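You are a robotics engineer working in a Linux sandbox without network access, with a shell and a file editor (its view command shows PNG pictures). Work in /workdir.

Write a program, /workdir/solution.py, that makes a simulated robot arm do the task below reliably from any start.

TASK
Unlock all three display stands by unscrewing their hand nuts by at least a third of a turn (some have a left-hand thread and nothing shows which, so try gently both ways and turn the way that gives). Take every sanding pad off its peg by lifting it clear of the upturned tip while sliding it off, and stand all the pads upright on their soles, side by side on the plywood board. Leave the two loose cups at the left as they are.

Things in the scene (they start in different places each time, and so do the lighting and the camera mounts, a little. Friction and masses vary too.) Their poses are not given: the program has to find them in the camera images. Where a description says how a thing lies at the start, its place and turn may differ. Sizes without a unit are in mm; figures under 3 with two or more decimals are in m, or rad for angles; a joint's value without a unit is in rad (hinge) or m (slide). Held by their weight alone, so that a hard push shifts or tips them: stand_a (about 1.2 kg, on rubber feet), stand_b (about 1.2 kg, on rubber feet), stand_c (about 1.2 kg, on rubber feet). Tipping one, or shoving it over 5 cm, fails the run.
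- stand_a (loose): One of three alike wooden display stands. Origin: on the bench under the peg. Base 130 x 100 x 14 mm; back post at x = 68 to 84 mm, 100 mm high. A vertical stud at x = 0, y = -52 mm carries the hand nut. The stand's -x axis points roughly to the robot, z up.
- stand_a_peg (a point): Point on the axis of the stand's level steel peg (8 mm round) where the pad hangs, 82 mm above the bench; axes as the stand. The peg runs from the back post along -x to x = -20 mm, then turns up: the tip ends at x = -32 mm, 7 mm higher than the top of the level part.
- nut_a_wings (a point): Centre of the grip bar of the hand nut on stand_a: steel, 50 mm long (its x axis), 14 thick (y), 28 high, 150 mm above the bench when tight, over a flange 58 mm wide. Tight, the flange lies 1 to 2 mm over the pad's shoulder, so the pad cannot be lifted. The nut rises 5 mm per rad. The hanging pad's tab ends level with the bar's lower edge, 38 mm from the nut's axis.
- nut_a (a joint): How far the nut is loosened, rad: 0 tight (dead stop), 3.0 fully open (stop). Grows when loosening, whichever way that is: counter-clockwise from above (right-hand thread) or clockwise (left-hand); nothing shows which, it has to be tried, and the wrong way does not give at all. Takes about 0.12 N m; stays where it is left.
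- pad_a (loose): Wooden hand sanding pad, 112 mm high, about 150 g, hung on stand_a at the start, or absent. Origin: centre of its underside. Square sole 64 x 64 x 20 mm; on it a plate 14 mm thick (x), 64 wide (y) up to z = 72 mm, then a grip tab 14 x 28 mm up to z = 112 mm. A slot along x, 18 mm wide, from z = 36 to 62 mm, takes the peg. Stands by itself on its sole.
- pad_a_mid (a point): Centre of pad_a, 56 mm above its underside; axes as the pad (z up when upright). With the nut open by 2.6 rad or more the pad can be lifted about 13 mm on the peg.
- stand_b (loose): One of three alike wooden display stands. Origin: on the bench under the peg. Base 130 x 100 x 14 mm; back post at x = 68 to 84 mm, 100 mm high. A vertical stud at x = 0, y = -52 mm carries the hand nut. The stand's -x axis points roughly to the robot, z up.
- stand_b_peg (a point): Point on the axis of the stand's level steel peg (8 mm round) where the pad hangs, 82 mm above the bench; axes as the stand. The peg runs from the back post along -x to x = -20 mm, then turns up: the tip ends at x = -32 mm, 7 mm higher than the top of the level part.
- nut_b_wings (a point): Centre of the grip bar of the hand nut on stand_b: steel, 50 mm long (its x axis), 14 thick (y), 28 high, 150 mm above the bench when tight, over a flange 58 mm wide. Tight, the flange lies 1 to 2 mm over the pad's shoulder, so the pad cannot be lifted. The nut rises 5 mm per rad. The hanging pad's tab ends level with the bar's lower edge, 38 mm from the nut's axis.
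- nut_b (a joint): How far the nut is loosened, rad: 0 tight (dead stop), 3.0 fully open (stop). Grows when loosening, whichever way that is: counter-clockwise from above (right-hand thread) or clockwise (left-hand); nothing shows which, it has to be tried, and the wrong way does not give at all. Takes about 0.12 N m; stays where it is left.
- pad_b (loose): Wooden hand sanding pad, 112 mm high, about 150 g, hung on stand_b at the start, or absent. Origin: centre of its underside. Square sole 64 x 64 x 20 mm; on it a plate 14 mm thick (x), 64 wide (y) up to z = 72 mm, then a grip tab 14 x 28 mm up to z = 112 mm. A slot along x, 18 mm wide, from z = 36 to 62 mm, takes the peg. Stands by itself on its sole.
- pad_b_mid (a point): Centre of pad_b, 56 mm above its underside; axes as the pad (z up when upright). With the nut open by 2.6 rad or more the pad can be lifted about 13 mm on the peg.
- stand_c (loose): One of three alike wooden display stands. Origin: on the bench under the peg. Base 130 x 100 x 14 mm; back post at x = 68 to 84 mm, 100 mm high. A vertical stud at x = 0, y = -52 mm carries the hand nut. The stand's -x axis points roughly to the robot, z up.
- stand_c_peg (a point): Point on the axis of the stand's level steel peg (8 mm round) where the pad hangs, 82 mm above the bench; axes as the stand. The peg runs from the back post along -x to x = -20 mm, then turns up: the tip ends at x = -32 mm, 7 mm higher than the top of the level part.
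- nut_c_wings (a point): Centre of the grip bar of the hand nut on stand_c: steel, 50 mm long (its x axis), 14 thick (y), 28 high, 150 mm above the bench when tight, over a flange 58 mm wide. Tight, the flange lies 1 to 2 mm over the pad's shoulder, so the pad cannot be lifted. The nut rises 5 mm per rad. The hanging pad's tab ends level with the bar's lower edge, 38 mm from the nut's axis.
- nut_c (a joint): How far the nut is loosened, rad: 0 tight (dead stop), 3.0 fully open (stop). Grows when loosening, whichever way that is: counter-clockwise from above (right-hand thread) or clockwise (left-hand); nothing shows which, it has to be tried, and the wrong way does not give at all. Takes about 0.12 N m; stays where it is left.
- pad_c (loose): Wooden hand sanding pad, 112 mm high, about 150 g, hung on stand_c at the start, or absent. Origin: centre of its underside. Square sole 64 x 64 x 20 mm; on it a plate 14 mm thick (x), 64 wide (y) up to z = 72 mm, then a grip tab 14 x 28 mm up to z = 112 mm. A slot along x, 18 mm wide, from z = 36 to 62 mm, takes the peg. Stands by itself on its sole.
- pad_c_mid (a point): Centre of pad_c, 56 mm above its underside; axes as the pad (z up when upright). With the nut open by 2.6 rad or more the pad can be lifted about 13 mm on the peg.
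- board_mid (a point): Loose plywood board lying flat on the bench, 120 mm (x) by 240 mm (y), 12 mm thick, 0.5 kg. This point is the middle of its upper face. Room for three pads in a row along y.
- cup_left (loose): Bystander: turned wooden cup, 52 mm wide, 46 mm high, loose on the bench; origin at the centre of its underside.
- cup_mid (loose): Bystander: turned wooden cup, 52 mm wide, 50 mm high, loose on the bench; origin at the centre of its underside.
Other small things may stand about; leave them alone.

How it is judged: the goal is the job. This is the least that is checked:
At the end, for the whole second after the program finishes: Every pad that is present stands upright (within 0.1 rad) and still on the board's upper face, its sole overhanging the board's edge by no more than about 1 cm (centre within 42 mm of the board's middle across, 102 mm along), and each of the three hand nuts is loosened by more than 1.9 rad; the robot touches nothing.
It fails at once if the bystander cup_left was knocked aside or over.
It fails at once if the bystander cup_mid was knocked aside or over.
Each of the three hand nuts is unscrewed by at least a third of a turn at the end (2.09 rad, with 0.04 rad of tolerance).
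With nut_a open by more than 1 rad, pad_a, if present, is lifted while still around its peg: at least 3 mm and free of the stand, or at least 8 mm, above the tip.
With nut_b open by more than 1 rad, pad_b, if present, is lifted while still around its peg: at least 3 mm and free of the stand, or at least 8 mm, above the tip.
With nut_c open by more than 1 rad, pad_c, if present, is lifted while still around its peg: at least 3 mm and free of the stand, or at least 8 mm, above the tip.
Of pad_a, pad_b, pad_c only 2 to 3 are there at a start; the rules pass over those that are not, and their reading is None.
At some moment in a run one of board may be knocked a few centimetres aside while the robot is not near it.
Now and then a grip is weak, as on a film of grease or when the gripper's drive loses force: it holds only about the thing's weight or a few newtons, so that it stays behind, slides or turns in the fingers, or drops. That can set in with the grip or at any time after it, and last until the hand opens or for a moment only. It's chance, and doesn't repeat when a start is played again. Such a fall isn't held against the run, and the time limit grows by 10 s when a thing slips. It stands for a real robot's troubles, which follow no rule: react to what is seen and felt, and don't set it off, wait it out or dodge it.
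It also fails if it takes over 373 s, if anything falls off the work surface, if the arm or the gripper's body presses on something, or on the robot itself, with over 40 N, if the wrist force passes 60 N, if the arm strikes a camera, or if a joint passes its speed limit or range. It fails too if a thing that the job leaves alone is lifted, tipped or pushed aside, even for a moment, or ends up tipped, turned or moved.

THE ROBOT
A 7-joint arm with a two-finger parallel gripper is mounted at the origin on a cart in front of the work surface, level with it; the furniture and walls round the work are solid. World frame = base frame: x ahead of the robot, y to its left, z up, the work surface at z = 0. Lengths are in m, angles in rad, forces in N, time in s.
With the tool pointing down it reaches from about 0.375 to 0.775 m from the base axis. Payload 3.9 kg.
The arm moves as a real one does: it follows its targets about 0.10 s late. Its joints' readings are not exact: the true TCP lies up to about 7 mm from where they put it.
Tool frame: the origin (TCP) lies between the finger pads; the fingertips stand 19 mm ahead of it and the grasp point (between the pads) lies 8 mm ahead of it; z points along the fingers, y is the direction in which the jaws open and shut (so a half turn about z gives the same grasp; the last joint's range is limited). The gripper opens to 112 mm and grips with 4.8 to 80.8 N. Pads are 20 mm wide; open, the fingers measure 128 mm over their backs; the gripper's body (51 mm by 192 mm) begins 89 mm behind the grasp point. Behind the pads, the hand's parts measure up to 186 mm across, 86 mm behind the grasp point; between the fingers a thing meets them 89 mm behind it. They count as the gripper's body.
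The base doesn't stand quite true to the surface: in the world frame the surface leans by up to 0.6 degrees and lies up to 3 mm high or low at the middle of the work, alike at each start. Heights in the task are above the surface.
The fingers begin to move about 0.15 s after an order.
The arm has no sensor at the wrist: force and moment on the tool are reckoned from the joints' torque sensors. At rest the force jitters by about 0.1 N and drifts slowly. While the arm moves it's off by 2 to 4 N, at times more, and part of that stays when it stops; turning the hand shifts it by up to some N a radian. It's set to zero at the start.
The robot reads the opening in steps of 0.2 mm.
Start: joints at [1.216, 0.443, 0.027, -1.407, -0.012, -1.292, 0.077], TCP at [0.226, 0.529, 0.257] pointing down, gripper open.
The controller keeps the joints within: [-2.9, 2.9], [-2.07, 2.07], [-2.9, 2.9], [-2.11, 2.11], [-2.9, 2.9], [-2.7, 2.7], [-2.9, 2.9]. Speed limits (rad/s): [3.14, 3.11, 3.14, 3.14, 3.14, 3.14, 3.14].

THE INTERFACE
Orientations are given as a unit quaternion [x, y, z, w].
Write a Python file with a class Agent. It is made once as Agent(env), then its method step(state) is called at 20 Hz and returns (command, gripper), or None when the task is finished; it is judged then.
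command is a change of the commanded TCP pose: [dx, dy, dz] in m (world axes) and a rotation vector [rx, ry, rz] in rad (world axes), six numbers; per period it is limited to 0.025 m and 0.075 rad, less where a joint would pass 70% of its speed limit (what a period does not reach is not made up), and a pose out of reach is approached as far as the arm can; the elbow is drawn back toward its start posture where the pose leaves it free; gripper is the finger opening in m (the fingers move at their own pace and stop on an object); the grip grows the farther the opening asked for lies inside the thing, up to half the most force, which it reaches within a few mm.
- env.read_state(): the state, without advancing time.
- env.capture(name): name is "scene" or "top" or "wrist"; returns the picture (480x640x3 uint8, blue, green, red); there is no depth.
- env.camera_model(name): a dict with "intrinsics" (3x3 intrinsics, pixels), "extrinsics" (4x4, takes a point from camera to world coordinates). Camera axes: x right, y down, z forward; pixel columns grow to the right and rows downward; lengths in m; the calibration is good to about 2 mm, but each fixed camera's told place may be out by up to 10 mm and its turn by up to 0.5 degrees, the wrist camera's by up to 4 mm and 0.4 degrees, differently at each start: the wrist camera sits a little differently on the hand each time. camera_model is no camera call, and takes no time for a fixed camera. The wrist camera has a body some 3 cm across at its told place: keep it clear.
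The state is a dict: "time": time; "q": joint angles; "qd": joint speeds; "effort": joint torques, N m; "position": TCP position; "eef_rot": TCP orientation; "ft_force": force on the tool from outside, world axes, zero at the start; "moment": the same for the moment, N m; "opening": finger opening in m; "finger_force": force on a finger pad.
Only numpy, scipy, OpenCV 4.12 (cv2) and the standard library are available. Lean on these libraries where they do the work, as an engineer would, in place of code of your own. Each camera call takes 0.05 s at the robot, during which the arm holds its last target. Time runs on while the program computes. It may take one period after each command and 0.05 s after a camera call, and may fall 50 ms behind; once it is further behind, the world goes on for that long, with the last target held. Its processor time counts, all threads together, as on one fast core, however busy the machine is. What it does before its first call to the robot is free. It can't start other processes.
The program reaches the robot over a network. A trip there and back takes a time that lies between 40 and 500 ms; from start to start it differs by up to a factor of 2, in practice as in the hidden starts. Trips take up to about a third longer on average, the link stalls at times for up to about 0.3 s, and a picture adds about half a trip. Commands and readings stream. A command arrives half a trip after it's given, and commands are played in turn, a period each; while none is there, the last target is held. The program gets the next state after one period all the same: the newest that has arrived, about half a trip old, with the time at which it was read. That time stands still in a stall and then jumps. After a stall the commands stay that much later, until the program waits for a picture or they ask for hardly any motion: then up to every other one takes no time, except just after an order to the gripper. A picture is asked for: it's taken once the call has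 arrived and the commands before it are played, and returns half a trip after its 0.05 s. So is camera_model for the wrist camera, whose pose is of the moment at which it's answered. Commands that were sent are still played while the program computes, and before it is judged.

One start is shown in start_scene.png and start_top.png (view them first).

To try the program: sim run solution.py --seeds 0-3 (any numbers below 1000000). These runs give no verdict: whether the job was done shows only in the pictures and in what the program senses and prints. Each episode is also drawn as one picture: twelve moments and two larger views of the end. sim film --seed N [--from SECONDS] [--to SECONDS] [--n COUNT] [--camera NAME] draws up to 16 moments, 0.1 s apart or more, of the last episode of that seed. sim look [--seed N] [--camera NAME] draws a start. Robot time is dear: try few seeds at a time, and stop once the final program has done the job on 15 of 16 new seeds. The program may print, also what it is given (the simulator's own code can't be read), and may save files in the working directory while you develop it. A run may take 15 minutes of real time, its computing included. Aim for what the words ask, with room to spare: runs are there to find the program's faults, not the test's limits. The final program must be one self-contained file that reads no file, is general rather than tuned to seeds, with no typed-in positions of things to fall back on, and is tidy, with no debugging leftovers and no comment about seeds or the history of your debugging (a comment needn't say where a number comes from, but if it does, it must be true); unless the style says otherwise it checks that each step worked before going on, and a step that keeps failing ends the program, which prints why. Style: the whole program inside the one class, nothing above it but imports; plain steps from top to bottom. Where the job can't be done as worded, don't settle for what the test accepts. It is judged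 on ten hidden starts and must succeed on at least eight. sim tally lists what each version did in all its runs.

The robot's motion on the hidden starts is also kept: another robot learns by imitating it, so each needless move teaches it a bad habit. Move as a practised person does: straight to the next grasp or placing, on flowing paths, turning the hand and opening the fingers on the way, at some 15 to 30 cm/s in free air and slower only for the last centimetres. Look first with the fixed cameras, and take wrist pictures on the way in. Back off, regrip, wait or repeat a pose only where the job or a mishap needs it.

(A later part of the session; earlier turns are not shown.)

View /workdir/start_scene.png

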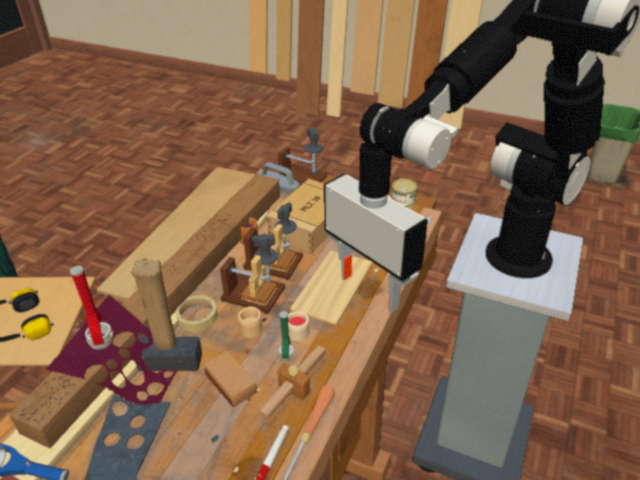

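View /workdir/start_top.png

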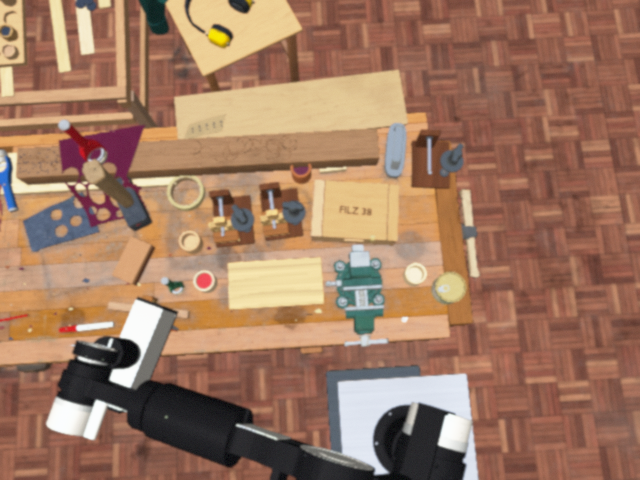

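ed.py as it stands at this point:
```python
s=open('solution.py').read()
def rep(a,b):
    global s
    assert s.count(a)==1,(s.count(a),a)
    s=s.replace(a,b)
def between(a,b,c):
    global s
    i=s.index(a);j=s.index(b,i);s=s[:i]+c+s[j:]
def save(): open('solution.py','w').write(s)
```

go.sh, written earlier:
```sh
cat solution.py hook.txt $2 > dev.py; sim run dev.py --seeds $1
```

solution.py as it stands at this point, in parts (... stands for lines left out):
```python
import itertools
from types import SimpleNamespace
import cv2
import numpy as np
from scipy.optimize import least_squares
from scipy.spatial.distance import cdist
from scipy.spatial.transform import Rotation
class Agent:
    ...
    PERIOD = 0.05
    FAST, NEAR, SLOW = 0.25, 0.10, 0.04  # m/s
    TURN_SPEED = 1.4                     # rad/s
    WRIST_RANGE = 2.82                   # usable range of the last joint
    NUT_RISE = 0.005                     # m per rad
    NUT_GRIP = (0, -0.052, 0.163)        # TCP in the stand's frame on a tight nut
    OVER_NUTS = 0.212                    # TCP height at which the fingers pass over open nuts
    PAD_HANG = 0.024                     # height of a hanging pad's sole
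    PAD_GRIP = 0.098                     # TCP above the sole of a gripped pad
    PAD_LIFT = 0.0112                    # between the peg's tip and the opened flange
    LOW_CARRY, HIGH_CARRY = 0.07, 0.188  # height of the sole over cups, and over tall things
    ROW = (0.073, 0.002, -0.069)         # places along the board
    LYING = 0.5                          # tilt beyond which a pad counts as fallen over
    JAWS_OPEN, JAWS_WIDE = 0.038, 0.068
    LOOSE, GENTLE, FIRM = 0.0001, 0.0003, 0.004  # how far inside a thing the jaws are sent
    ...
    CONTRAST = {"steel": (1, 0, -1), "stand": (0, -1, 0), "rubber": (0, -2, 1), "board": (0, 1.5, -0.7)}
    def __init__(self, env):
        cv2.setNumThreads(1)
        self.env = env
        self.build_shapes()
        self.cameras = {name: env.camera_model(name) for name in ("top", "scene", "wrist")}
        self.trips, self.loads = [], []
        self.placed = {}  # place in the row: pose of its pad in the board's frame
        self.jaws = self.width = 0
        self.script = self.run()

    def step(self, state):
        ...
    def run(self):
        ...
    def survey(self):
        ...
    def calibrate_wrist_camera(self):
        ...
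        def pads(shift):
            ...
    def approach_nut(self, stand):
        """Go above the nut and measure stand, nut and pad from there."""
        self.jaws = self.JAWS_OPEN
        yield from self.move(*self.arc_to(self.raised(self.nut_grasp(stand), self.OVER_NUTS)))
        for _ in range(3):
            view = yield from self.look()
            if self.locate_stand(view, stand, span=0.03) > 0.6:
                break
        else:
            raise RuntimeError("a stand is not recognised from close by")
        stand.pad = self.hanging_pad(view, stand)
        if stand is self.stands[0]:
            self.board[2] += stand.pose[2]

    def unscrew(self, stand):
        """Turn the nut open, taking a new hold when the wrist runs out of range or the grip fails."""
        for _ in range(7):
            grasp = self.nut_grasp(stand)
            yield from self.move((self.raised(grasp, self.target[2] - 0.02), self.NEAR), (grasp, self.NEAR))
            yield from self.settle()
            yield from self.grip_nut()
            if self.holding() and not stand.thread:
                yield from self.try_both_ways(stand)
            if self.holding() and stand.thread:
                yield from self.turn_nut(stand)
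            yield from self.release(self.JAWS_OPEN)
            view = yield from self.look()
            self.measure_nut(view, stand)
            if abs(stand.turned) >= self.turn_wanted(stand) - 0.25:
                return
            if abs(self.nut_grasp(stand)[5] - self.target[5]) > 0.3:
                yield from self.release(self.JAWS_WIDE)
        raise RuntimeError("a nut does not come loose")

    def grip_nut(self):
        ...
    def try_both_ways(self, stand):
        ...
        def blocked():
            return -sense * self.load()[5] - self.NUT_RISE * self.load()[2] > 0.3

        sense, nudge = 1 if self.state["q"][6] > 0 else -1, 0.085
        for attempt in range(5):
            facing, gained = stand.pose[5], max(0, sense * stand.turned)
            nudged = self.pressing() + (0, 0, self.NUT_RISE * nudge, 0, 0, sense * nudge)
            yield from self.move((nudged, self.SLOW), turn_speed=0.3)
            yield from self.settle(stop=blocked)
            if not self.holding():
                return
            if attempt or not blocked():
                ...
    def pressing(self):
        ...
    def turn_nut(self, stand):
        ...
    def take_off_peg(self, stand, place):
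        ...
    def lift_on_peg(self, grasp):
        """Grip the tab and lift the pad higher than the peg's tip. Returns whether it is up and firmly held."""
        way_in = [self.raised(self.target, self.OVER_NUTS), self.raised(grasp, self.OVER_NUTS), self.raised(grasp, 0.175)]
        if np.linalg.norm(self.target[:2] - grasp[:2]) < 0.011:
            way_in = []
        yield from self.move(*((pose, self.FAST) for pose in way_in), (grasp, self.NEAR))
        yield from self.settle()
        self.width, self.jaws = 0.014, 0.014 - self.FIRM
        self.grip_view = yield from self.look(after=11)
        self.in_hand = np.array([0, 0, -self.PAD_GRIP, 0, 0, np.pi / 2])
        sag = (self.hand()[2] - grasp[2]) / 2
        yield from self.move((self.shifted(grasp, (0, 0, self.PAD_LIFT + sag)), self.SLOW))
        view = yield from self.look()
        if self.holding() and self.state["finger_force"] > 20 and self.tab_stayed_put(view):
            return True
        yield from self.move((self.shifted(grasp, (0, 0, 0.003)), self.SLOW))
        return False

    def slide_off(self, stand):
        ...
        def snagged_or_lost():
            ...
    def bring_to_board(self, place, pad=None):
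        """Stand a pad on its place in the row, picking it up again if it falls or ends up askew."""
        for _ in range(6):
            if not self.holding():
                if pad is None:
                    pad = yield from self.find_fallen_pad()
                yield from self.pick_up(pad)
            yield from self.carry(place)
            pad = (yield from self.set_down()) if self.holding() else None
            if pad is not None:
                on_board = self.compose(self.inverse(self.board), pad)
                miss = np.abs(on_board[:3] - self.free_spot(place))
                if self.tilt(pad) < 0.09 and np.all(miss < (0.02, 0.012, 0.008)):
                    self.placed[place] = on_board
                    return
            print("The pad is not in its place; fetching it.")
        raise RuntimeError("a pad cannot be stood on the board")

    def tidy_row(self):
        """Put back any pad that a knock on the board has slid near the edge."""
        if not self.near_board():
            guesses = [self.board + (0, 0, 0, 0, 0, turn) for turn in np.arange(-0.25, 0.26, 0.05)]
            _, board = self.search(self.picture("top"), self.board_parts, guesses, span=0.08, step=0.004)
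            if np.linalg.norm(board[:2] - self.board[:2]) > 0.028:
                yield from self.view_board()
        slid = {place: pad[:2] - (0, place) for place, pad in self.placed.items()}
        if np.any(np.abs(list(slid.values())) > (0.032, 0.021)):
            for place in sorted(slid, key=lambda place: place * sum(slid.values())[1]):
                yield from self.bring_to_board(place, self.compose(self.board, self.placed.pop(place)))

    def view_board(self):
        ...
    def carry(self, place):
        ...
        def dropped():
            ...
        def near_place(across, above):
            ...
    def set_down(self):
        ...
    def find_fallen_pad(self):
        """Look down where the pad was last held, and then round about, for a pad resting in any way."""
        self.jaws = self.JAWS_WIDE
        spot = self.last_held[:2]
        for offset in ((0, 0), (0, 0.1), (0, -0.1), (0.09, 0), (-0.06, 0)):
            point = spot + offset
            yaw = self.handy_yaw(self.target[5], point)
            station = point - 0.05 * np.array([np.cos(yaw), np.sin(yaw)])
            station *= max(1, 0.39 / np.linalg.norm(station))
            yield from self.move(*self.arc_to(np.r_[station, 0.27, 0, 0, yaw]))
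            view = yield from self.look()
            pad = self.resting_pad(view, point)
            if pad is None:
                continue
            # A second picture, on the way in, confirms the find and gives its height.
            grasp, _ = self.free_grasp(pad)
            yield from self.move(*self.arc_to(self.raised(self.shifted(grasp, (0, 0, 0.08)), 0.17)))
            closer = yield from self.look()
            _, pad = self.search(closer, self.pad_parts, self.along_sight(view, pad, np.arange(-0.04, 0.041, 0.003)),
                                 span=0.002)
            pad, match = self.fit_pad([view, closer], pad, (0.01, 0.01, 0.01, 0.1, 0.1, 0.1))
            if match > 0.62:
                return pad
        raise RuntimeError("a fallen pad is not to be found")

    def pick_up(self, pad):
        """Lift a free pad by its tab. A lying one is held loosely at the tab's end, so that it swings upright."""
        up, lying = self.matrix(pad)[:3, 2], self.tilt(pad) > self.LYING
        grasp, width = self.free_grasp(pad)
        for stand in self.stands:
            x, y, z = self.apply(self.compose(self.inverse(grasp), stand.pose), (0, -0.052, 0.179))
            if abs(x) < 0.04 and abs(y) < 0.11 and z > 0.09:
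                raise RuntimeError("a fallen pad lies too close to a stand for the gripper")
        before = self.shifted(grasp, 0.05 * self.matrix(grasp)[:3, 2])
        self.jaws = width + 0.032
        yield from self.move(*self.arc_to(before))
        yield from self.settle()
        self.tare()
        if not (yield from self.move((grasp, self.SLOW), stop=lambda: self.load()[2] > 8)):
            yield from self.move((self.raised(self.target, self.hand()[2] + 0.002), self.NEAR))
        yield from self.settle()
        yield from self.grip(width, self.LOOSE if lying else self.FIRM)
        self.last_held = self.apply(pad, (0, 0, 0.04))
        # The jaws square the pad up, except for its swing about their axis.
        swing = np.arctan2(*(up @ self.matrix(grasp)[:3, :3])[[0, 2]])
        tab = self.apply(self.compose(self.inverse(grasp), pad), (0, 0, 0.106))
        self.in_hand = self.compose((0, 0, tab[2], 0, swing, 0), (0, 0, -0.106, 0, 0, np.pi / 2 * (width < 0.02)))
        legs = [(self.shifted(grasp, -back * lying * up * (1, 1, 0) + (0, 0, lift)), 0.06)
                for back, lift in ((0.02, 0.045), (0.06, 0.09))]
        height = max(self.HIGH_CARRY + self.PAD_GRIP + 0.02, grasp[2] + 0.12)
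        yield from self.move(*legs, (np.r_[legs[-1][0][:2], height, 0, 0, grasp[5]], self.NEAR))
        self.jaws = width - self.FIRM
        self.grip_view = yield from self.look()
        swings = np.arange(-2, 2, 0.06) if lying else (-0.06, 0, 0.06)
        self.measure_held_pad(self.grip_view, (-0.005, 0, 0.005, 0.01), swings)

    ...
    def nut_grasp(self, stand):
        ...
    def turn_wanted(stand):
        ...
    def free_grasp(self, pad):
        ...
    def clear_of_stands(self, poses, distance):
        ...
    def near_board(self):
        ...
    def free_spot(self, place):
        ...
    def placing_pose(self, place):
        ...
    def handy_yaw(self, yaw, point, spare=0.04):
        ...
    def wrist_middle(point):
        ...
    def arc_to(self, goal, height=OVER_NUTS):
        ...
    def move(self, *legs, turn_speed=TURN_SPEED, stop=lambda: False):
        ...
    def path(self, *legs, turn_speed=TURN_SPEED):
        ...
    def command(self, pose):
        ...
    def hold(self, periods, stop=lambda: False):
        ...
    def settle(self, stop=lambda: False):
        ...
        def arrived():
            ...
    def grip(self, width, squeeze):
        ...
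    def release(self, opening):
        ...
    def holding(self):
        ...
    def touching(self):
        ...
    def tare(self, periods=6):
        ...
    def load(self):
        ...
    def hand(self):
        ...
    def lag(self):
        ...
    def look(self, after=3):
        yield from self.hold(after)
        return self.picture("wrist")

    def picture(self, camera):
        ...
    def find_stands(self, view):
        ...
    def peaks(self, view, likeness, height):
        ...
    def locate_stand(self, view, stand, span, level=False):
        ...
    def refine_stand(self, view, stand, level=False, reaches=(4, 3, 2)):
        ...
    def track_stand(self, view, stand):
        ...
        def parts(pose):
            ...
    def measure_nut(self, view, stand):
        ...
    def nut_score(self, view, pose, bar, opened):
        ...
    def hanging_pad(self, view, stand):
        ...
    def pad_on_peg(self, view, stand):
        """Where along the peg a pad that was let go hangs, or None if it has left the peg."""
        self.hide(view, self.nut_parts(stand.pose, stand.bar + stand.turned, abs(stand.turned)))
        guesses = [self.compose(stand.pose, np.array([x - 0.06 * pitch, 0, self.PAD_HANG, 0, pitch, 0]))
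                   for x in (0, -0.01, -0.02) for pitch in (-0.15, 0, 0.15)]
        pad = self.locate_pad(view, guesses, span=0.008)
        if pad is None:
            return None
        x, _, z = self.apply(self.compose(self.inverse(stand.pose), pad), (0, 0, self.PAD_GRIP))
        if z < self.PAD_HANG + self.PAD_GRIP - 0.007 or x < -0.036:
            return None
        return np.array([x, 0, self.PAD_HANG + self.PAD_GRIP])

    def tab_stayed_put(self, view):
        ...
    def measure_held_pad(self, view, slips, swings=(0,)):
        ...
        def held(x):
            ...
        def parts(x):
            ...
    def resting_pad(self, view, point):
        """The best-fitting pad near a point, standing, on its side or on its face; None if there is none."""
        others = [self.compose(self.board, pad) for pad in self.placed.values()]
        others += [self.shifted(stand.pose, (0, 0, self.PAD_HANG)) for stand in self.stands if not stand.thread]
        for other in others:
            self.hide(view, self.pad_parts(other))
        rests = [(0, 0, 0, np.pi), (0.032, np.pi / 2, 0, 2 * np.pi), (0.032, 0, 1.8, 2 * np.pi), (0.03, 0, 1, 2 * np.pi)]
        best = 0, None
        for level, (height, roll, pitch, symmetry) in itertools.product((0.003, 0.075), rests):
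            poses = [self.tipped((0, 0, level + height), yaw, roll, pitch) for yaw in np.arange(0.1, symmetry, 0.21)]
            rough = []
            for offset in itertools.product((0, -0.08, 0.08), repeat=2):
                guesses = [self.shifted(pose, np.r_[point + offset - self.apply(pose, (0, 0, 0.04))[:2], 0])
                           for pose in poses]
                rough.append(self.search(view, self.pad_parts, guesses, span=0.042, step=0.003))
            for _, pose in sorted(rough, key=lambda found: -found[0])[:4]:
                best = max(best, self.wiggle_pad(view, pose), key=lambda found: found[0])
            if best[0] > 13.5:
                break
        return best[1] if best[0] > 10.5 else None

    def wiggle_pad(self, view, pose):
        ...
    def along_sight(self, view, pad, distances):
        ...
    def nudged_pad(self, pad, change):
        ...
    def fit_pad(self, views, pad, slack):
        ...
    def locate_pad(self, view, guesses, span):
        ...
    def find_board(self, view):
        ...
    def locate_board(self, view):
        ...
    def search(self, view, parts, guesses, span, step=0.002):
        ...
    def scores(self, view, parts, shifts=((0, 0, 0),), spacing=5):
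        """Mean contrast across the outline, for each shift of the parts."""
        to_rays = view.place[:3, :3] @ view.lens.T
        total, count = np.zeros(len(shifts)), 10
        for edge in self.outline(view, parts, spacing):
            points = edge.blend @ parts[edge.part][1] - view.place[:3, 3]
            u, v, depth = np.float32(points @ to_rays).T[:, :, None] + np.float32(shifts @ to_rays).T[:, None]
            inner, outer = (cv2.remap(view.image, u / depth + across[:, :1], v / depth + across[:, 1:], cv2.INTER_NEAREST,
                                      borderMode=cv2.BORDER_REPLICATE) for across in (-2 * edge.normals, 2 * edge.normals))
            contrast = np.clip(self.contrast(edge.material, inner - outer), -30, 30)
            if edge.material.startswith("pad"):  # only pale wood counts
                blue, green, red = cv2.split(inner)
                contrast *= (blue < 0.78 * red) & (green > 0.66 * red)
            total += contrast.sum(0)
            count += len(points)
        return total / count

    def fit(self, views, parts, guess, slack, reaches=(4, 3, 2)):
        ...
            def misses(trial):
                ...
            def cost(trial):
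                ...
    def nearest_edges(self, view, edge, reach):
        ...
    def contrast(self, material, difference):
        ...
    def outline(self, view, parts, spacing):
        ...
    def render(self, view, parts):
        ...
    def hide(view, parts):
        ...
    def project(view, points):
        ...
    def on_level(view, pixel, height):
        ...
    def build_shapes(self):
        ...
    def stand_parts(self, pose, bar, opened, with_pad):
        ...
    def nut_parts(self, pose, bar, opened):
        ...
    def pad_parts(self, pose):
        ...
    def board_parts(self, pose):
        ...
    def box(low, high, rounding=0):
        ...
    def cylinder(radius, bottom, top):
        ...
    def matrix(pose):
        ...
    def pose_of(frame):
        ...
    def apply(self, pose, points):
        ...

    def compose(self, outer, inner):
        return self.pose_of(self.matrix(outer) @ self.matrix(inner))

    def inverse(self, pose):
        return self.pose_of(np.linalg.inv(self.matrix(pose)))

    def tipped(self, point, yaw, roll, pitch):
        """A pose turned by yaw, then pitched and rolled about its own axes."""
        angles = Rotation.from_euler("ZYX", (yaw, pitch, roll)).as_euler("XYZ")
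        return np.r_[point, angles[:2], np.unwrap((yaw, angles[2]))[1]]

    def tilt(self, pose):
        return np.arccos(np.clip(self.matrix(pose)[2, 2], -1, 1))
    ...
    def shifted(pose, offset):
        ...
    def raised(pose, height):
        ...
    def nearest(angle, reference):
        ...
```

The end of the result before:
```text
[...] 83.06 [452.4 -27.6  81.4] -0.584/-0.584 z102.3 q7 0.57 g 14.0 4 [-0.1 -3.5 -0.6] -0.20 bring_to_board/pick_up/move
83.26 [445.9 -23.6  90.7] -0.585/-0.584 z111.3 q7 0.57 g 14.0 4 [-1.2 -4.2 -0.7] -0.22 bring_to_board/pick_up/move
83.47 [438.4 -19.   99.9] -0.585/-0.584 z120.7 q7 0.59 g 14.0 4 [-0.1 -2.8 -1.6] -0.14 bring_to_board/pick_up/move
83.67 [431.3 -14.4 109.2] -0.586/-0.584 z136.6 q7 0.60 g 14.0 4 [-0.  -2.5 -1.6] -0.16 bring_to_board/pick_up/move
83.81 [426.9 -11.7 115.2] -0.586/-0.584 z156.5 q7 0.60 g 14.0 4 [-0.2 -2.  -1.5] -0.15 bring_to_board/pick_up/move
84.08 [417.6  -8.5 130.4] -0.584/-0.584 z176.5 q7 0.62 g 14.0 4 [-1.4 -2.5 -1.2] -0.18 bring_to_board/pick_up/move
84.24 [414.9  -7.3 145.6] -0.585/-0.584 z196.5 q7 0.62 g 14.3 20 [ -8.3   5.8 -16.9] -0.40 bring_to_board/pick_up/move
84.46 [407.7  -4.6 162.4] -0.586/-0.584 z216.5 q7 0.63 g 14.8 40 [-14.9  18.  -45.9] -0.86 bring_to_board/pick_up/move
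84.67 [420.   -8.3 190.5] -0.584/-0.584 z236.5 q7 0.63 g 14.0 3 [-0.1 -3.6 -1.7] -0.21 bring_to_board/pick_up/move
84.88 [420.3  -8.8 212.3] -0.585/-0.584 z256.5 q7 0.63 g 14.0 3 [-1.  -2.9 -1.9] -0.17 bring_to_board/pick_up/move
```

```bash
cd /workdir; python3 - <<'E'
from ed import *
between("        legs = [(self.shifted(grasp, -back","        self.jaws = width - self.FIRM",'''        aside = -0.03 * lying * up * (1, 1, 0)
        for stand in self.stands:
            x, y, _ = self.apply(self.inverse(stand.pose), grasp[:3])
            if -0.073 < x < 0 and abs(y + 0.02) < 0.07:  # out from under the peg and the flange
                aside = -(x + 0.073) * self.matrix(stand.pose)[:3, 0]
        free = self.shifted(grasp, aside + (0, 0, 0.09 if lying else 0.035))
        high = np.r_[free[:2], max(self.HIGH_CARRY + 0.12, free[2]), 0, 0, free[5]]
        yield from self.move((self.shifted(grasp, (0, 0, 0.02)), 0.06), (free, 0.06), (high, 0.15))
''')
between("                if pad is None:\n                    pad = yield from self.find_fallen","            yield from self.carry","""                yield from self.fetch(pad, place)
""")
rep("    def tidy_row",'''    def fetch(self, pad, place):
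        """Take hold of a pad again; its pose is None if it has to be looked for."""
        if pad is None:
            pad = yield from self.find_fallen_pad()
        for stand in self.stands:
            if self.tab_on_peg(stand, pad) is not None and stand.thread:
                stand.pad = self.tab_on_peg(stand, pad)
                yield from self.take_off_peg(stand, place)
                return
        yield from self.pick_up(pad)

    def tidy_row''')
rep("""        if pad is None:
            return None
        x, _, z = self.apply(""",'''        return None if pad is None else self.tab_on_peg(stand, pad)

    def tab_on_peg(self, stand, pad):
        """The pad's tab in the stand's frame if the pad hangs on this stand, else None."""
        x, y, z = self.apply(''')
rep("if z < self.PAD_HANG + self.PAD_GRIP - 0.007 or x < -0.036:","if z < self.PAD_HANG + self.PAD_GRIP - 0.012 or not -0.034 < x < 0.06 or abs(y) > 0.02:")
rep("        way_in = [self.raised(self.target, self.OVER_NUTS), self.raised(grasp, self.OVER_NUTS), self.raised(grasp, 0.175)]\n","""        self.jaws = self.JAWS_OPEN
        way_in = [self.raised(pose, self.OVER_NUTS) for pose in (self.target, grasp)] + [self.raised(grasp, 0.175)]
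""")
rep("""            if not self.holding():
                return
            if attempt""","""            if not self.holding() or self.state["opening"] > 0.0147:  # the bar has prised the jaws apart
                return
            if attempt""")
rep("""                yield from self.turn_nut(stand)
            yield from self.release(self.JAWS_OPEN)""","""                yield from self.turn_nut(stand)
            yield from self.release(self.JAWS_OPEN if self.holding() else self.JAWS_WIDE)""")
rep("""- 0.25:
                return
""","""- 0.25:
                print(f"Nut unscrewed by {abs(stand.turned):.2f} rad, {'right' if stand.thread > 0 else 'left'}-hand.")
                return
""")
rep("""                    self.placed[place] = on_board
""","""                    self.placed[place] = on_board
                    print(f"Pad stands at {np.round(on_board[:2] * 1000)} mm from the board's middle.")
""")
rep("""        yield from self.hold(after)
        return self.picture("wrist")
""",'''        """A wrist picture, taken again if the readings do not yet show the hand at its target."""
        yield from self.hold(after)
        view = self.picture("wrist")
        if np.linalg.norm((self.hand() - self.target)[:3]) > 0.005:
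            yield from self.settle()
            view = self.picture("wrist")
        return view
''')
rep('for name in ("top", "scene", "wrist")','for name in ("top", "wrist")')
between("            inner, outer = (cv2.remap","            contrast = np.clip","""            inner, outer = (cv2.remap(view.image, u / depth + off[:, :1], v / depth + off[:, 1:], cv2.INTER_NEAREST,
                                      borderMode=cv2.BORDER_REPLICATE) for off in (-2 * edge.normals, 2 * edge.normals))
""")
rep("        rests = [(0, 0, 0, np.pi), (0.032, np.pi / 2, 0, 2 * np.pi), (0.032, 0, 1.8, 2 * np.pi), (0.03, 0, 1, 2 * np.pi)]","        rests = [(0, 0, 0, 1), (0.032, np.pi / 2, 0, 2), (0.032, 0, 1.8, 2), (0.03, 0, 1, 2)]")
rep("pitch, symmetry)","pitch, half_turns)");rep("roll, pitch) for yaw in np.arange(0.1, symmetry, 0.21)]","roll, pitch)\n                     for yaw in np.arange(0.1, half_turns * np.pi, 0.21)]")
rep("standing, on its side or on its face;","standing, on its side, on its face or leaning;")
save()
E
awk 'length>120{print FILENAME": "FNR}' solution.py; wc -l solution.py; sed -n 1,500p solution.py
```

```bash
cd /workdir; sed -i "s/'carry\/move' in w/(w.endswith('carry') and s.target[1]>.15 and n<2)/; s/s.c>=9/s.c>=6+5*n/" drop.txt; sh go.sh 11 drop.txt > out.txt; grep -v 'wiggle.* 0\.[0-4].$' out.txt
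```

```text
990 solution.py
import itertools
from types import SimpleNamespace

import cv2
import numpy as np
from scipy.optimize import least_squares
from scipy.spatial.distance import cdist
from scipy.spatial.transform import Rotation


class Agent:
    """Unscrews the three hand nuts and stands the sanding pads in a row on the board.

    A pose is [x, y, z, lean about x, lean about y, yaw about the leaning axis]; the hand points down at no lean.
    Things are found by fitting the outlines of their convex parts to the edges in a picture.
    """

    PERIOD = 0.05
    FAST, NEAR, SLOW = 0.25, 0.10, 0.04  # m/s
    TURN_SPEED = 1.4                     # rad/s
    WRIST_RANGE = 2.82                   # usable range of the last joint
    NUT_RISE = 0.005                     # m per rad
    NUT_GRIP = (0, -0.052, 0.163)        # TCP in the stand's frame on a tight nut
    OVER_NUTS = 0.212                    # TCP height at which the fingers pass over open nuts
    PAD_HANG = 0.024                     # height of a hanging pad's sole
    PAD_GRIP = 0.098                     # TCP above the sole of a gripped pad
    PAD_LIFT = 0.0112                    # between the peg's tip and the opened flange
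    LOW_CARRY, HIGH_CARRY = 0.07, 0.188  # height of the sole over cups, and over tall things
    ROW = (0.073, 0.002, -0.069)         # places along the board
    LYING = 0.5                          # tilt beyond which a pad counts as fallen over
    JAWS_OPEN, JAWS_WIDE = 0.038, 0.068
    LOOSE, GENTLE, FIRM = 0.0001, 0.0003, 0.004  # how far inside a thing the jaws are sent
    # Blue, green, red weights under which a material is brighter than what surrounds it.
    CONTRAST = {"steel": (1, 0, -1), "stand": (0, -1, 0), "rubber": (0, -2, 1), "board": (0, 1.5, -0.7)}

    def __init__(self, env):
        cv2.setNumThreads(1)
        self.env = env
        self.build_shapes()
        self.cameras = {name: env.camera_model(name) for name in ("top", "wrist")}
        self.trips, self.loads = [], []
        self.placed = {}  # place in the row: pose of its pad in the board's frame
        self.jaws = self.width = 0
        self.script = self.run()

    def step(self, state):
        self.state = state
        self.loads.append(np.r_[state["ft_force"], state["moment"]])
        if self.holding():
            self.last_held = np.array(state["position"])
        try:
            return next(self.script, None)
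        except RuntimeError as reason:
            print("Stopped:", reason)
            return None

    # ---------------------------------------------------------------- the job

    def run(self):
        self.target, self.jaws = self.hand(), self.state["opening"]
        self.survey()
        self.calibrate_wrist_camera()
        for stand in self.stands:
            yield from self.approach_nut(stand)
            yield from self.unscrew(stand)
            if stand.pad is not None:
                place = self.ROW[len(self.placed)]
                yield from self.take_off_peg(stand, place)
                yield from self.bring_to_board(place)
        yield from self.tidy_row()
        yield from self.move((self.raised(self.target, self.OVER_NUTS), self.FAST))
        print(f"Done: three nuts unscrewed, {len(self.placed)} pads on the board.")

    def survey(self):
        """Find the stands, nearest first, and the board with the top camera."""
        view = self.picture("top")
        self.stands = sorted(self.find_stands(view), key=lambda s: np.linalg.norm(s.pose[:2] - self.target[:2]))
        self.board = self.find_board(view)

    def calibrate_wrist_camera(self):
        """Correct the wrist camera's told place by where it sees the finger pads."""
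        told = np.array(self.cameras["wrist"]["extrinsics"])
        self.mount = np.linalg.inv(self.matrix(self.hand())) @ told
        view = self.picture("wrist")
        view.covers = []
        rubber = self.box((-9.1, 0, -18.5), (9.1, 2.9, 33.5)) + (0, self.state["opening"] / 2, 0)

        def pads(shift):
            return [("rubber", self.apply(self.hand(), rubber * (1, side, 1) + shift)) for side in (1, -1)]

        shift, match = self.fit([view], pads, np.zeros(3), [0.01] * 3, reaches=(14, 10, 6, 3, 2))
        if match < 0.6:
            raise RuntimeError("the wrist camera does not see the fingers")
        self.mount[:3, 3] -= shift

    def approach_nut(self, stand):
        """Go above the nut and measure stand, nut and pad from there."""
        self.jaws = self.JAWS_OPEN
        yield from self.move(*self.arc_to(self.raised(self.nut_grasp(stand), self.OVER_NUTS)))
        for _ in range(3):
            view = yield from self.look()
            if self.locate_stand(view, stand, span=0.03) > 0.6:
                break
        else:
            raise RuntimeError("a stand is not recognised from close by")
        stand.pad = self.hanging_pad(view, stand)
        if stand is self.stands[0]:
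            self.board[2] += stand.pose[2]

    def unscrew(self, stand):
        """Turn the nut open, taking a new hold when the wrist runs out of range or the grip fails."""
        for _ in range(7):
            grasp = self.nut_grasp(stand)
            yield from self.move((self.raised(grasp, self.target[2] - 0.02), self.NEAR), (grasp, self.NEAR))
            yield from self.settle()
            yield from self.grip_nut()
            if self.holding() and not stand.thread:
                yield from self.try_both_ways(stand)
            if self.holding() and stand.thread:
                yield from self.turn_nut(stand)
            yield from self.release(self.JAWS_OPEN if self.holding() else self.JAWS_WIDE)
            view = yield from self.look()
            self.measure_nut(view, stand)
            if abs(stand.turned) >= self.turn_wanted(stand) - 0.25:
                print(f"Nut unscrewed by {abs(stand.turned):.2f} rad, {'right' if stand.thread > 0 else 'left'}-hand.")
                return
            if abs(self.nut_grasp(stand)[5] - self.target[5]) > 0.3:
                yield from self.release(self.JAWS_WIDE)
        raise RuntimeError("a nut does not come loose")

    def grip_nut(self):
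        """Close on the bar while sinking slowly, so as not to pull the stand off its feet."""
        self.width, self.jaws = 0.014, 0.014 - self.GENTLE
        for _ in range(self.lag() + 30):
            if self.state["opening"] > 0.02:
                self.tare()
            elif self.state["finger_force"] > 5 and self.load()[2] > 1:
                return
            yield self.command(self.shifted(self.target, (0, 0, -0.0001)))

    def try_both_ways(self, stand):
        """Nudge the gripped nut, changing sense when it does not give, until it turns and the stand stays."""
        def blocked():
            return -sense * self.load()[5] - self.NUT_RISE * self.load()[2] > 0.3

        sense, nudge = 1 if self.state["q"][6] > 0 else -1, 0.085
        for attempt in range(5):
            facing, gained = stand.pose[5], max(0, sense * stand.turned)
            nudged = self.pressing() + (0, 0, self.NUT_RISE * nudge, 0, 0, sense * nudge)
            yield from self.move((nudged, self.SLOW), turn_speed=0.3)
            yield from self.settle(stop=blocked)
            if not self.holding() or self.state["opening"] > 0.0147:  # the bar has prised the jaws apart
                return
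            if attempt or not blocked():
                if self.track_stand(self.picture("wrist"), stand) < 0.7:
                    return
                stand.turned = self.nearest(self.hand()[5] - stand.pose[5] - stand.bar, 0)
            stayed = sense * (stand.pose[5] - facing) < 0.35 * nudge
            if sense * stand.turned > (0.062 if stayed else 0.09):
                stand.thread = sense
                return
            giving = sense * stand.turned > gained + 0.03 and (sense * stand.turned > 0.05 or not blocked())
            sense, nudge = (sense, 0.07) if giving else (-sense, 0.17)

    def pressing(self):
        """The target, set so that the hand rests lightly on the gripped nut."""
        depth = np.interp(self.load()[2], (-8, 0, 8, 24), (0.002, 0.0014, 0.0008, -0.0005))
        return np.r_[self.target[:2], self.hand()[2] - depth, self.target[3:]]

    def turn_nut(self, stand):
        """Follow the thread as far as the wrist allows. A light press keeps the stand from turning along."""
        turn = min(self.turn_wanted(stand) - abs(stand.turned), self.WRIST_RANGE + stand.thread * self.state["q"][6])
        start = self.pressing()
        end = start + (0, 0, self.NUT_RISE * turn, 0, 0, stand.thread * turn)
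        start[2] -= np.interp(self.load()[2], (14, 22), (0.0015, 0))
        give = pulling = 0
        for pose in self.path((start, self.NEAR), (end, self.NEAR)):
            press, torque = self.load()[[2, 5]]
            give += np.interp(press, (-10, 3, 15, 35), (-0.00015, 0, 0, 0.0001))
            pulling = pulling + 1 if press < -8 else 0
            if not self.holding() or press > 40 or abs(torque) > 0.9 or pulling > self.lag() + 6:
                break
            yield self.command(self.shifted(pose, (0, 0, give)))
        stand.turned += self.target[5] - start[5]
        yield from self.hold(1)

    def take_off_peg(self, stand, place):
        """Lift the pad and slide it off, taking a new hold if it stays behind."""
        yaw = self.handy_yaw(self.board[5] + np.pi / 2, self.apply(self.board, (0, place, 0)), spare=0.2)
        for _ in range(5):
            yaw = self.nearest(stand.pose[5] + np.pi / 2, yaw)
            grasp = np.r_[self.apply(stand.pose, stand.pad), 0.8 * stand.pose[3:5], yaw]
            if (yield from self.lift_on_peg(grasp)) and (yield from self.slide_off(stand)):
                stand.pad = None
                return
            print("The pad did not come along; taking a new hold.")
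            yield from self.release(self.JAWS_OPEN)
            view = yield from self.look()
            self.track_stand(view, stand)
            stand.pad = self.pad_on_peg(view, stand)
            if stand.pad is None:
                return
        raise RuntimeError("a pad does not come off its peg")

    def lift_on_peg(self, grasp):
        """Grip the tab and lift the pad higher than the peg's tip. Returns whether it is up and firmly held."""
        self.jaws = self.JAWS_OPEN
        way_in = [self.raised(pose, self.OVER_NUTS) for pose in (self.target, grasp)] + [self.raised(grasp, 0.175)]
        if np.linalg.norm(self.target[:2] - grasp[:2]) < 0.011:
            way_in = []
        yield from self.move(*((pose, self.FAST) for pose in way_in), (grasp, self.NEAR))
        yield from self.settle()
        self.width, self.jaws = 0.014, 0.014 - self.FIRM
        self.grip_view = yield from self.look(after=11)
        self.in_hand = np.array([0, 0, -self.PAD_GRIP, 0, 0, np.pi / 2])
        sag = (self.hand()[2] - grasp[2]) / 2
        yield from self.move((self.shifted(grasp, (0, 0, self.PAD_LIFT + sag)), self.SLOW))
        view = yield from self.look()
        if self.holding() and self.state["finger_force"] > 20 and self.tab_stayed_put(view):
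            return True
        yield from self.move((self.shifted(grasp, (0, 0, 0.003)), self.SLOW))
        return False

    def slide_off(self, stand):
        """Draw the lifted pad out from under the flange, then follow the upturn and rise above the cups."""
        def snagged_or_lost():
            return self.load()[:3] @ along > 7 or not self.holding()

        along = self.matrix(stand.pose)[:3, 0] * (1, 1, 0)
        start = self.shifted(self.target, along * (along @ (stand.pose - self.target)[:3]) - (0, 0, self.PAD_LIFT))
        way_out = ((0.028, self.PAD_LIFT, 0.06), (0.040, 0.025, 0.06), (0.050, 0.030, 0.08),
                   (0.069, 0.035, 0.1), (0.073, self.LOW_CARRY - self.PAD_HANG, 0.1))
        self.tare()
        return (yield from self.move(*((self.shifted(start, -slide * along + (0, 0, lift)), speed)
                                       for slide, lift, speed in way_out), stop=snagged_or_lost))

    def bring_to_board(self, place, pad=None):
        """Stand a pad on its place in the row, picking it up again if it falls or ends up askew."""
        for _ in range(6):
            if not self.holding():
                yield from self.fetch(pad, place)
            yield from self.carry(place)
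            pad = (yield from self.set_down()) if self.holding() else None
            if pad is not None:
                on_board = self.compose(self.inverse(self.board), pad)
                miss = np.abs(on_board[:3] - self.free_spot(place))
                if self.tilt(pad) < 0.09 and np.all(miss < (0.02, 0.012, 0.008)):
                    self.placed[place] = on_board
                    print(f"Pad stands at {np.round(on_board[:2] * 1000)} mm from the board's middle.")
                    return
            print("The pad is not in its place; fetching it.")
        raise RuntimeError("a pad cannot be stood on the board")

    def fetch(self, pad, place):
        """Take hold of a pad again; its pose is None if it has to be looked for."""
        if pad is None:
            pad = yield from self.find_fallen_pad()
        for stand in self.stands:
            if self.tab_on_peg(stand, pad) is not None and stand.thread:
                stand.pad = self.tab_on_peg(stand, pad)
                yield from self.take_off_peg(stand, place)
                return
        yield from self.pick_up(pad)

    def tidy_row(self):
        """Put back any pad that a knock on the board has slid near the edge."""
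        if not self.near_board():
            guesses = [self.board + (0, 0, 0, 0, 0, turn) for turn in np.arange(-0.25, 0.26, 0.05)]
            _, board = self.search(self.picture("top"), self.board_parts, guesses, span=0.08, step=0.004)
            if np.linalg.norm(board[:2] - self.board[:2]) > 0.028:
                yield from self.view_board()
        slid = {place: pad[:2] - (0, place) for place, pad in self.placed.items()}
        if np.any(np.abs(list(slid.values())) > (0.032, 0.021)):
            for place in sorted(slid, key=lambda place: place * sum(slid.values())[1]):
                yield from self.bring_to_board(place, self.compose(self.board, self.placed.pop(place)))

    def view_board(self):
        """Look at the whole board from high above it."""
        height = self.HIGH_CARRY + self.PAD_GRIP + 0.04
        above = np.r_[self.board[:2], height, 0, 0, self.handy_yaw(self.board[5] + np.pi / 2, self.board)]
        yield from self.move(*self.arc_to(above, height))
        if not self.locate_board((yield from self.look())):
            raise RuntimeError("the board is not to be seen")

    def carry(self, place):
        """Bring the pad down to its place, checking the board and the grip on the way in."""
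        def dropped():
            return not self.holding()

        def near_place(across, above):
            return self.shifted(self.placing_pose(place), self.matrix(self.board)[:3, :3] @ (across, 0, above))

        if not dropped() and not self.near_board():
            over = near_place(0.03, self.HIGH_CARRY - 0.012)
            yield from self.move(*self.arc_to(over, over[2]), stop=dropped)
        view = None if dropped() else (yield from self.look())
        if dropped():
            return
        self.measure_held_pad(view, (0,) if self.tab_stayed_put(view) else np.arange(0, 0.033, 0.004))
        self.hide(view, self.pad_parts(self.compose(self.hand(), self.in_hand)))
        if not self.locate_board(view):
            yield from self.view_board()
        # Come in across the row and at a slant: clear of the standing pads, and of this one should it drop.
        height = max(self.LOW_CARRY - 0.012, self.target[2] - near_place(0, 0)[2] - 0.005)
        start, entry = self.raised(self.target, near_place(0, height)[2]), near_place(0.03, height)
        across = self.matrix(self.board)[:3, 0]
        beside = self.shifted(entry, across * np.clip(across @ (start - entry)[:3], 0, 0.02))
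        if self.placed and self.clear_of_stands([beside], 0.068):
            entry = beside
        way_in = [start, entry, near_place(0.03, self.LOW_CARRY - 0.012)]
        if not self.clear_of_stands(np.linspace(start, entry, 6)[2:], 0.085):
            way_in.insert(1, self.shifted(start, across * (across @ (entry - start)[:3])))
        ease_at = near_place(0, 0.05)[2]
        self.tare()
        for pose in self.path(*((pose, 0.2) for pose in way_in), (near_place(0, 0.03), 0.15),
                              (near_place(0, 0.012), self.NEAR), (near_place(0, -0.001), 0.03)):
            if dropped() or self.load()[2] > 9:
                break
            if pose[2] < ease_at:
                self.jaws = self.width - self.GENTLE  # the pad then slides rather than strikes
            yield self.command(pose)

    def set_down(self):
        """Lower the pad until the board is felt and let go. Returns the pose it is seen in, or None."""
        self.tare(periods=14)
        for _ in range(5):
            yield from self.hold(self.lag() + 4, self.touching)
            if self.touching() or not self.holding():
                break
            yield from self.move((self.shifted(self.target, (0, 0, -0.0025)), self.SLOW), stop=self.touching)
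        pad = self.compose(self.hand(), self.in_hand)
        yield from self.release(self.width + 0.024)
        view = yield from self.look()
        seen = self.locate_pad(view, [np.r_[pad[:2], self.board[2], 0, 0, pad[5]]], span=0.012)
        self.hide(view, self.pad_parts(pad))
        self.locate_board(view)
        return seen

    def find_fallen_pad(self):
        """Look down where the pad was last held, and then round about, for a pad resting in any way."""
        self.jaws = self.JAWS_WIDE
        spot = self.last_held[:2]
        for offset in ((0, 0), (0, 0.1), (0, -0.1), (0.09, 0), (-0.06, 0)):
            point = spot + offset
            yaw = self.handy_yaw(self.target[5], point)
            station = point - 0.05 * np.array([np.cos(yaw), np.sin(yaw)])
            station *= max(1, 0.39 / np.linalg.norm(station))
            yield from self.move(*self.arc_to(np.r_[station, 0.27, 0, 0, yaw]))
            view = yield from self.look()
            pad = self.resting_pad(view, point)
            if pad is None:
                continue
            # A second picture, on the way in, confirms the find and gives its height.
            grasp, _ = self.free_grasp(pad)
            yield from self.move(*self.arc_to(self.raised(self.shifted(grasp, (0, 0, 0.08)), 0.17)))
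            closer = yield from self.look()
            _, pad = self.search(closer, self.pad_parts, self.along_sight(view, pad, np.arange(-0.04, 0.041, 0.003)),
                                 span=0.002)
            pad, match = self.fit_pad([view, closer], pad, (0.01, 0.01, 0.01, 0.1, 0.1, 0.1))
            if match > 0.62:
                return pad
        raise RuntimeError("a fallen pad is not to be found")

    def pick_up(self, pad):
        """Lift a free pad by its tab. A lying one is held loosely at the tab's end, so that it swings upright."""
        up, lying = self.matrix(pad)[:3, 2], self.tilt(pad) > self.LYING
        grasp, width = self.free_grasp(pad)
        for stand in self.stands:
            x, y, z = self.apply(self.compose(self.inverse(grasp), stand.pose), (0, -0.052, 0.179))
            if abs(x) < 0.04 and abs(y) < 0.11 and z > 0.09:
                raise RuntimeError("a fallen pad lies too close to a stand for the gripper")
        before = self.shifted(grasp, 0.05 * self.matrix(grasp)[:3, 2])
        self.jaws = width + 0.032
        yield from self.move(*self.arc_to(before))
        yield from self.settle()
        self.tare()
        if not (yield from self.move((grasp, self.SLOW), stop=lambda: self.load()[2] > 8)):
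            yield from self.move((self.raised(self.target, self.hand()[2] + 0.002), self.NEAR))
        yield from self.settle()
        yield from self.grip(width, self.LOOSE if lying else self.FIRM)
        self.last_held = self.apply(pad, (0, 0, 0.04))
        # The jaws square the pad up, except for its swing about their axis.
        swing = np.arctan2(*(up @ self.matrix(grasp)[:3, :3])[[0, 2]])
        tab = self.apply(self.compose(self.inverse(grasp), pad), (0, 0, 0.106))
        self.in_hand = self.compose((0, 0, tab[2], 0, swing, 0), (0, 0, -0.106, 0, 0, np.pi / 2 * (width < 0.02)))
        aside = -0.03 * lying * up * (1, 1, 0)
        for stand in self.stands:
            x, y, _ = self.apply(self.inverse(stand.pose), grasp[:3])
            if -0.073 < x < 0 and abs(y + 0.02) < 0.07:  # out from under the peg and the flange
                aside = -(x + 0.073) * self.matrix(stand.pose)[:3, 0]
        free = self.shifted(grasp, aside + (0, 0, 0.09 if lying else 0.035))
        high = np.r_[free[:2], max(self.HIGH_CARRY + 0.12, free[2]), 0, 0, free[5]]
        yield from self.move((self.shifted(grasp, (0, 0, 0.02)), 0.06), (free, 0.06), (high, 0.15))
        self.jaws = width - self.FIRM
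        self.grip_view = yield from self.look()
        swings = np.arange(-2, 2, 0.06) if lying else (-0.06, 0, 0.06)
        self.measure_held_pad(self.grip_view, (-0.005, 0, 0.005, 0.01), swings)

    # ---------------------------------------------------------------- where the hand goes

    def nut_grasp(self, stand):
        """Hand pose on the nut's bar that leaves the wrist room for the turn that is still to come."""
        point = self.apply(stand.pose, self.NUT_GRIP) + (0, 0, self.NUT_RISE * abs(stand.turned))
        middle = self.wrist_middle(point)
        yaw = self.nearest(stand.pose[5] + stand.bar + stand.turned, self.target[5] if stand.thread else middle)
        if stand.thread * (yaw - middle) + self.turn_wanted(stand) - abs(stand.turned) > self.WRIST_RANGE + 0.2:
            yaw -= stand.thread * np.pi
        return np.r_[point, 0.8 * stand.pose[3:5], yaw]

    @staticmethod
    def turn_wanted(stand):
        """A pad needs its nut nearly fully open; without one, a good third of a turn will do."""
        return 2.5 if stand.pad is None else 2.85

    def free_grasp(self, pad):
        """Hand pose on the tab of a pad that rests in any way, and the tab's width between the jaws."""
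        face, side, up = self.matrix(pad)[:3, :3].T
        lying = self.tilt(pad) > self.LYING
        axis, width = (face, 0.014) if abs(face[2]) < max(abs(side[2]), 0.25) else (side, 0.028)
        point = self.apply(pad, (0, 0, 0.106))
        if lying:
            point[2] = max(point[2] + 0.012, self.board[2] + 0.011)
        yaw = self.handy_yaw(np.arctan2(axis[1], axis[0]) + np.pi / 2, point)
        pitch = 0 if lying else np.arcsin(up[:2] @ (np.cos(yaw), np.sin(yaw)))
        return self.tipped(point, yaw, 0, pitch), width

    def clear_of_stands(self, poses, distance):
        posts = np.concatenate([self.apply(stand.pose, [(0, 0, 0), (0, -0.052, 0)]) for stand in self.stands])
        return cdist(np.array(poses)[:, :2], posts[:, :2]).min() > distance

    def near_board(self):
        return np.linalg.norm(self.target[:2] - self.board[:2]) < 0.27

    def free_spot(self, place):
        """A place in the row, in the board's frame, moved along if a neighbour has slid too close."""
        y = place
        for other, pad in self.placed.items():
            y = min(y, pad[1] - 0.07) if other > place else max(y, pad[1] + 0.07)
        return np.array([0, y, 0])

    def placing_pose(self, place):
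        """Hand pose that stands the held pad on its place in the row, with the jaws across the row."""
        point = self.apply(self.board, self.free_spot(place))
        up = self.matrix(self.in_hand)[:3, 2]
        turn = self.tipped((0, 0, 0), self.handy_yaw(self.board[5] + np.pi / 2, point),
                           0, np.clip(-np.arctan2(up[0], up[2]), -0.6, 0.6))
        sole = self.apply(self.compose(turn, self.in_hand), self.pad_shape[0])
        return self.shifted(turn, point - (*sole.mean(0)[:2], sole[:, 2].min()))

    def handy_yaw(self, yaw, point, spare=0.04):
        """Of the two yaws that give the same grasp, the nearer one if the wrist allows it."""
        middle, room = self.wrist_middle(point), self.WRIST_RANGE - spare - np.pi / 2
        return self.nearest(yaw, np.clip(self.target[5], middle - room, middle + room))

    @staticmethod
    def wrist_middle(point):
        """Yaw of the hand over a point with the last joint in mid-range."""
        return np.arctan2(point[1], point[0]) + 0.07

    def arc_to(self, goal, height=OVER_NUTS):
        """Legs of a path up to a safe height, across, and down to the goal; a goal just below needs no arc."""
        if np.linalg.norm(goal[:2] - self.target[:2]) < 0.025:
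            return [(goal, self.NEAR)]
        return [(pose, self.FAST) for pose in (self.raised(self.target, height), self.raised(goal, height), goal)]

    # ---------------------------------------------------------------- moving and feeling

    def move(self, *legs, turn_speed=TURN_SPEED, stop=lambda: False):
        """Follow a path. Returns False if stop() cut it short."""
        for pose in self.path(*legs, turn_speed=turn_speed):
            if stop():
                return False
            yield self.command(pose)
        return True

    def path(self, *legs, turn_speed=TURN_SPEED):
        """One pose per period through (pose, speed) legs, with rounded corners, start and end."""
        poses, times = [self.target], [0.0]
        for pose, speed in legs:
            change = pose - poses[-1]
            times.append(times[-1] + max(np.linalg.norm(change[:3]) / speed,
                                         np.linalg.norm(change[3:]) / turn_speed, 1e-6))
            poses.append(pose)
        window = np.hanning(9)[1:-1]
        ticks = np.arange(2 - len(window), times[-1] / self.PERIOD + len(window)) * self.PERIOD
        return np.transpose([np.convolve(np.interp(ticks, times, axis), window / window.sum(), "valid")
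                             for axis in np.transpose(poses)])

    def command(self, pose):
        turn = Rotation.from_euler("XYZ", pose[3:]) * Rotation.from_euler("XYZ", self.target[3:]).inv()
        change = np.r_[pose[:3] - self.target[:3], turn.as_rotvec()]
        self.target = pose
        return change, self.jaws

    def hold(self, periods, stop=lambda: False):
        for _ in range(periods):
            if stop():
                return
            yield np.zeros(6), self.jaws
```

```text
seed 11: ran (110.21 s, 5.81 s of it while the program computed)
  peaks (forces smoothed over 0.04 s; joint_speed as a share of its limit): {'wrist_N': 27.13, 'joint_speed': 0.55}
  printed:
    ID 18387_21771
    0.4 #0 find_board [328.8 309.2  12.    0.    0.   74. ] 1.00
    1.4 #1 calibrate_wrist_camera [-3.1 -1.5  0. ] 1.00
    3.7 #2 locate_stand th0 [561.7 425.   -1.9   1.2   5.5 -79.3  43.7] 0.98
    8.3 #3 try_both_ways_t th0[ 3.99  2.99 -1.2   0.16] [ 560.1  424.4   -0.5   -0.3    4.6  -40.7 -111.4] 0.98
    10.8 #4 measure_nut th-1 [  559.7   425.9    -1.1    10.2     8.9   -46.2 -1713.6] 0.95
    18.3 #5 measure_nut th-1 [  560.    424.1    -0.4     1.9     3.2   -48.5 -2832.4] 0.96
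    Nut unscrewed by 2.83 rad, left-hand.
    25.1 #8 measure_held_pad [-0.5 -0.1  0.9  3.6] 0.84
    25.1 #8 locate_board [336.3 315.1  11.4   0.1   0.2  77.2] 1.00
    DROP 25.3833 [ 0.458  0.419  0.167  0.001  0.002 -1.591]
    The pad is not in its place; fetching it.
    27.3 #9 wiggle_pad [-2.8 -2.1 26.5  1.8  8.3 -0.3] 0.88
    27.3 #9 wiggle_pad [ 0.2  3.  -0.2 43.4  5.  20. ] 0.62
    29.6 #10 find_fallen_pad [ 0.3 -2.9  7.4  1.2  0.3  5.8] 0.88
    lag 8 {}
    35.6 #11 measure_held_pad [-1.  -0.3 -4.  -2. ] 0.91
    36.1 #12 measure_held_pad [ 1.8 -0.5  0.3  7.6] 0.91
    36.1 #12 locate_board [322.4 330.2  10.6   0.    0.1  75.4] 0.61
    36.1 #12 locate_board [321.1 348.7  10.9   0.    0.1  75.7] 1.00
    39.6 #13 locate_pad [-0.5 -0.8  0.4 -0.5  5.2 -1.9] 0.88
    39.6 #13 locate_board [323.2 333.7   9.4   0.1   0.   71.9] 0.95
    39.6 #13 locate_board [323.6 327.7   9.4   0.1   0.   72.2] 0.94
    Pad stands at [ 0. 74.] mm from the board's middle.
    42.4 #14 locate_stand th0 [537.6 290.7  -1.    0.2  -1.2 -95.6   0.2] 0.98
    46.5 #15 try_both_ways_t th0[-7.85  2.03 10.4   0.2 ] [ 535.6  292.1   -0.7    2.9   -1.6  -41.9 -113.9] 0.98
    49.7 #16 measure_nut th-1 [  535.2   294.7    -0.1    11.3     5.2   -40.2 -2760.8] 0.91
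    Nut unscrewed by 2.76 rad, left-hand.
    The pad did not come along; taking a new hold.
    55.3 #19 take_off_peg_t th-1 [  534.4   293.7    -1.      8.2     7.5   -40.5 -2747.8] 0.97
    55.3 #19 locate_pad [  1.   -0.   -0.  -16.3  -3.8  -0.3] 0.80
    60.1 #22 measure_held_pad [ -0.5  -0.3   1.  -12.2] 0.92
    60.1 #22 locate_board [323.4 348.4  11.3   0.1   0.1  75.4] 0.99
    DROP 60.6583 [ 0.395  0.34   0.166  0.002  0.001 -1.524]
    The pad is not in its place; fetching it.
    62.6 #23 wiggle_pad [-1.3 -0.4  9.6 31.3 -9.  13.6] 0.96
    62.6 #23 wiggle_pad [-1.9 -0.1 -1.1 11.3  6.5 38.4] 0.59
    66.6 #24 find_fallen_pad [ 1.4 -0.6  5.6 -0.8 10.4 -1.8] 0.91
    lag 8 {0.073: array([ 0.   ,  0.074, -0.004])}
    72.7 #25 measure_held_pad [1.2 0.1 0.2 2.5] 0.77
    73.1 #26 measure_held_pad [0.  0.1 0.3 1.7] 0.77
    73.1 #26 locate_board [323.4 346.4  10.3  -0.    0.   75.3] 0.92
    77.5 #27 locate_pad [-0.6  0.2  0.2  6.7  0.5  3.3] 0.85
    77.5 #27 locate_board [324.8 347.2   9.6   0.   -0.   74. ] 0.99
    Pad stands at [-2.  2.] mm from the board's middle.
    81.1 #28 locate_stand th0 [617.9 -78.7  -2.9  10.9  -5.  -74.7  23.1] 0.96
    87.0 #29 try_both_ways_t th0[-3.03 -1.11  7.78 -0.17] [ 621.6  -78.5   -2.1   12.8   -7.3 -105.9  113.9] 0.96
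    89.3 #30 measure_nut th1 [ 621.6  -76.7   -2.2   21.    -1.3  -86.  1430.3] 0.92
    96.4 #31 measure_nut th1 [ 622.1  -79.2   -2.9   10.8   -3.2  -66.3 2815.4] 0.96
    Nut unscrewed by 2.82 rad, right-hand.
    104.9 #34 measure_held_pad [ 0.5 -0.8 -0.2  6.4] 0.82
    104.9 #34 locate_board [327.4 345.4   9.    0.   -0.   69.7] 0.97
    107.8 #35 locate_pad [  0.4   0.1   0.2   2.3   2.5 -10.4] 0.73
    107.8 #35 locate_board [326.9 333.4   9.8   0.3   0.   73. ] 0.94
    107.8 #35 locate_board [324.2 369.4   9.8   0.2   0.   73.1] 0.94
    Pad stands at [  1. -69.] mm from the board's middle.
    Done: three nuts unscrewed, 3 pads on the board.
    lag 8 {0.073: array([ 0.   ,  0.074, -0.004]), 0.002: array([-0.002,  0.002,  1.576]), -0.069: array([ 0.001, -0.069,  3.131])}
seed 11 drawn, picture: /workdir/pics/film_23_11.png
1 run
```

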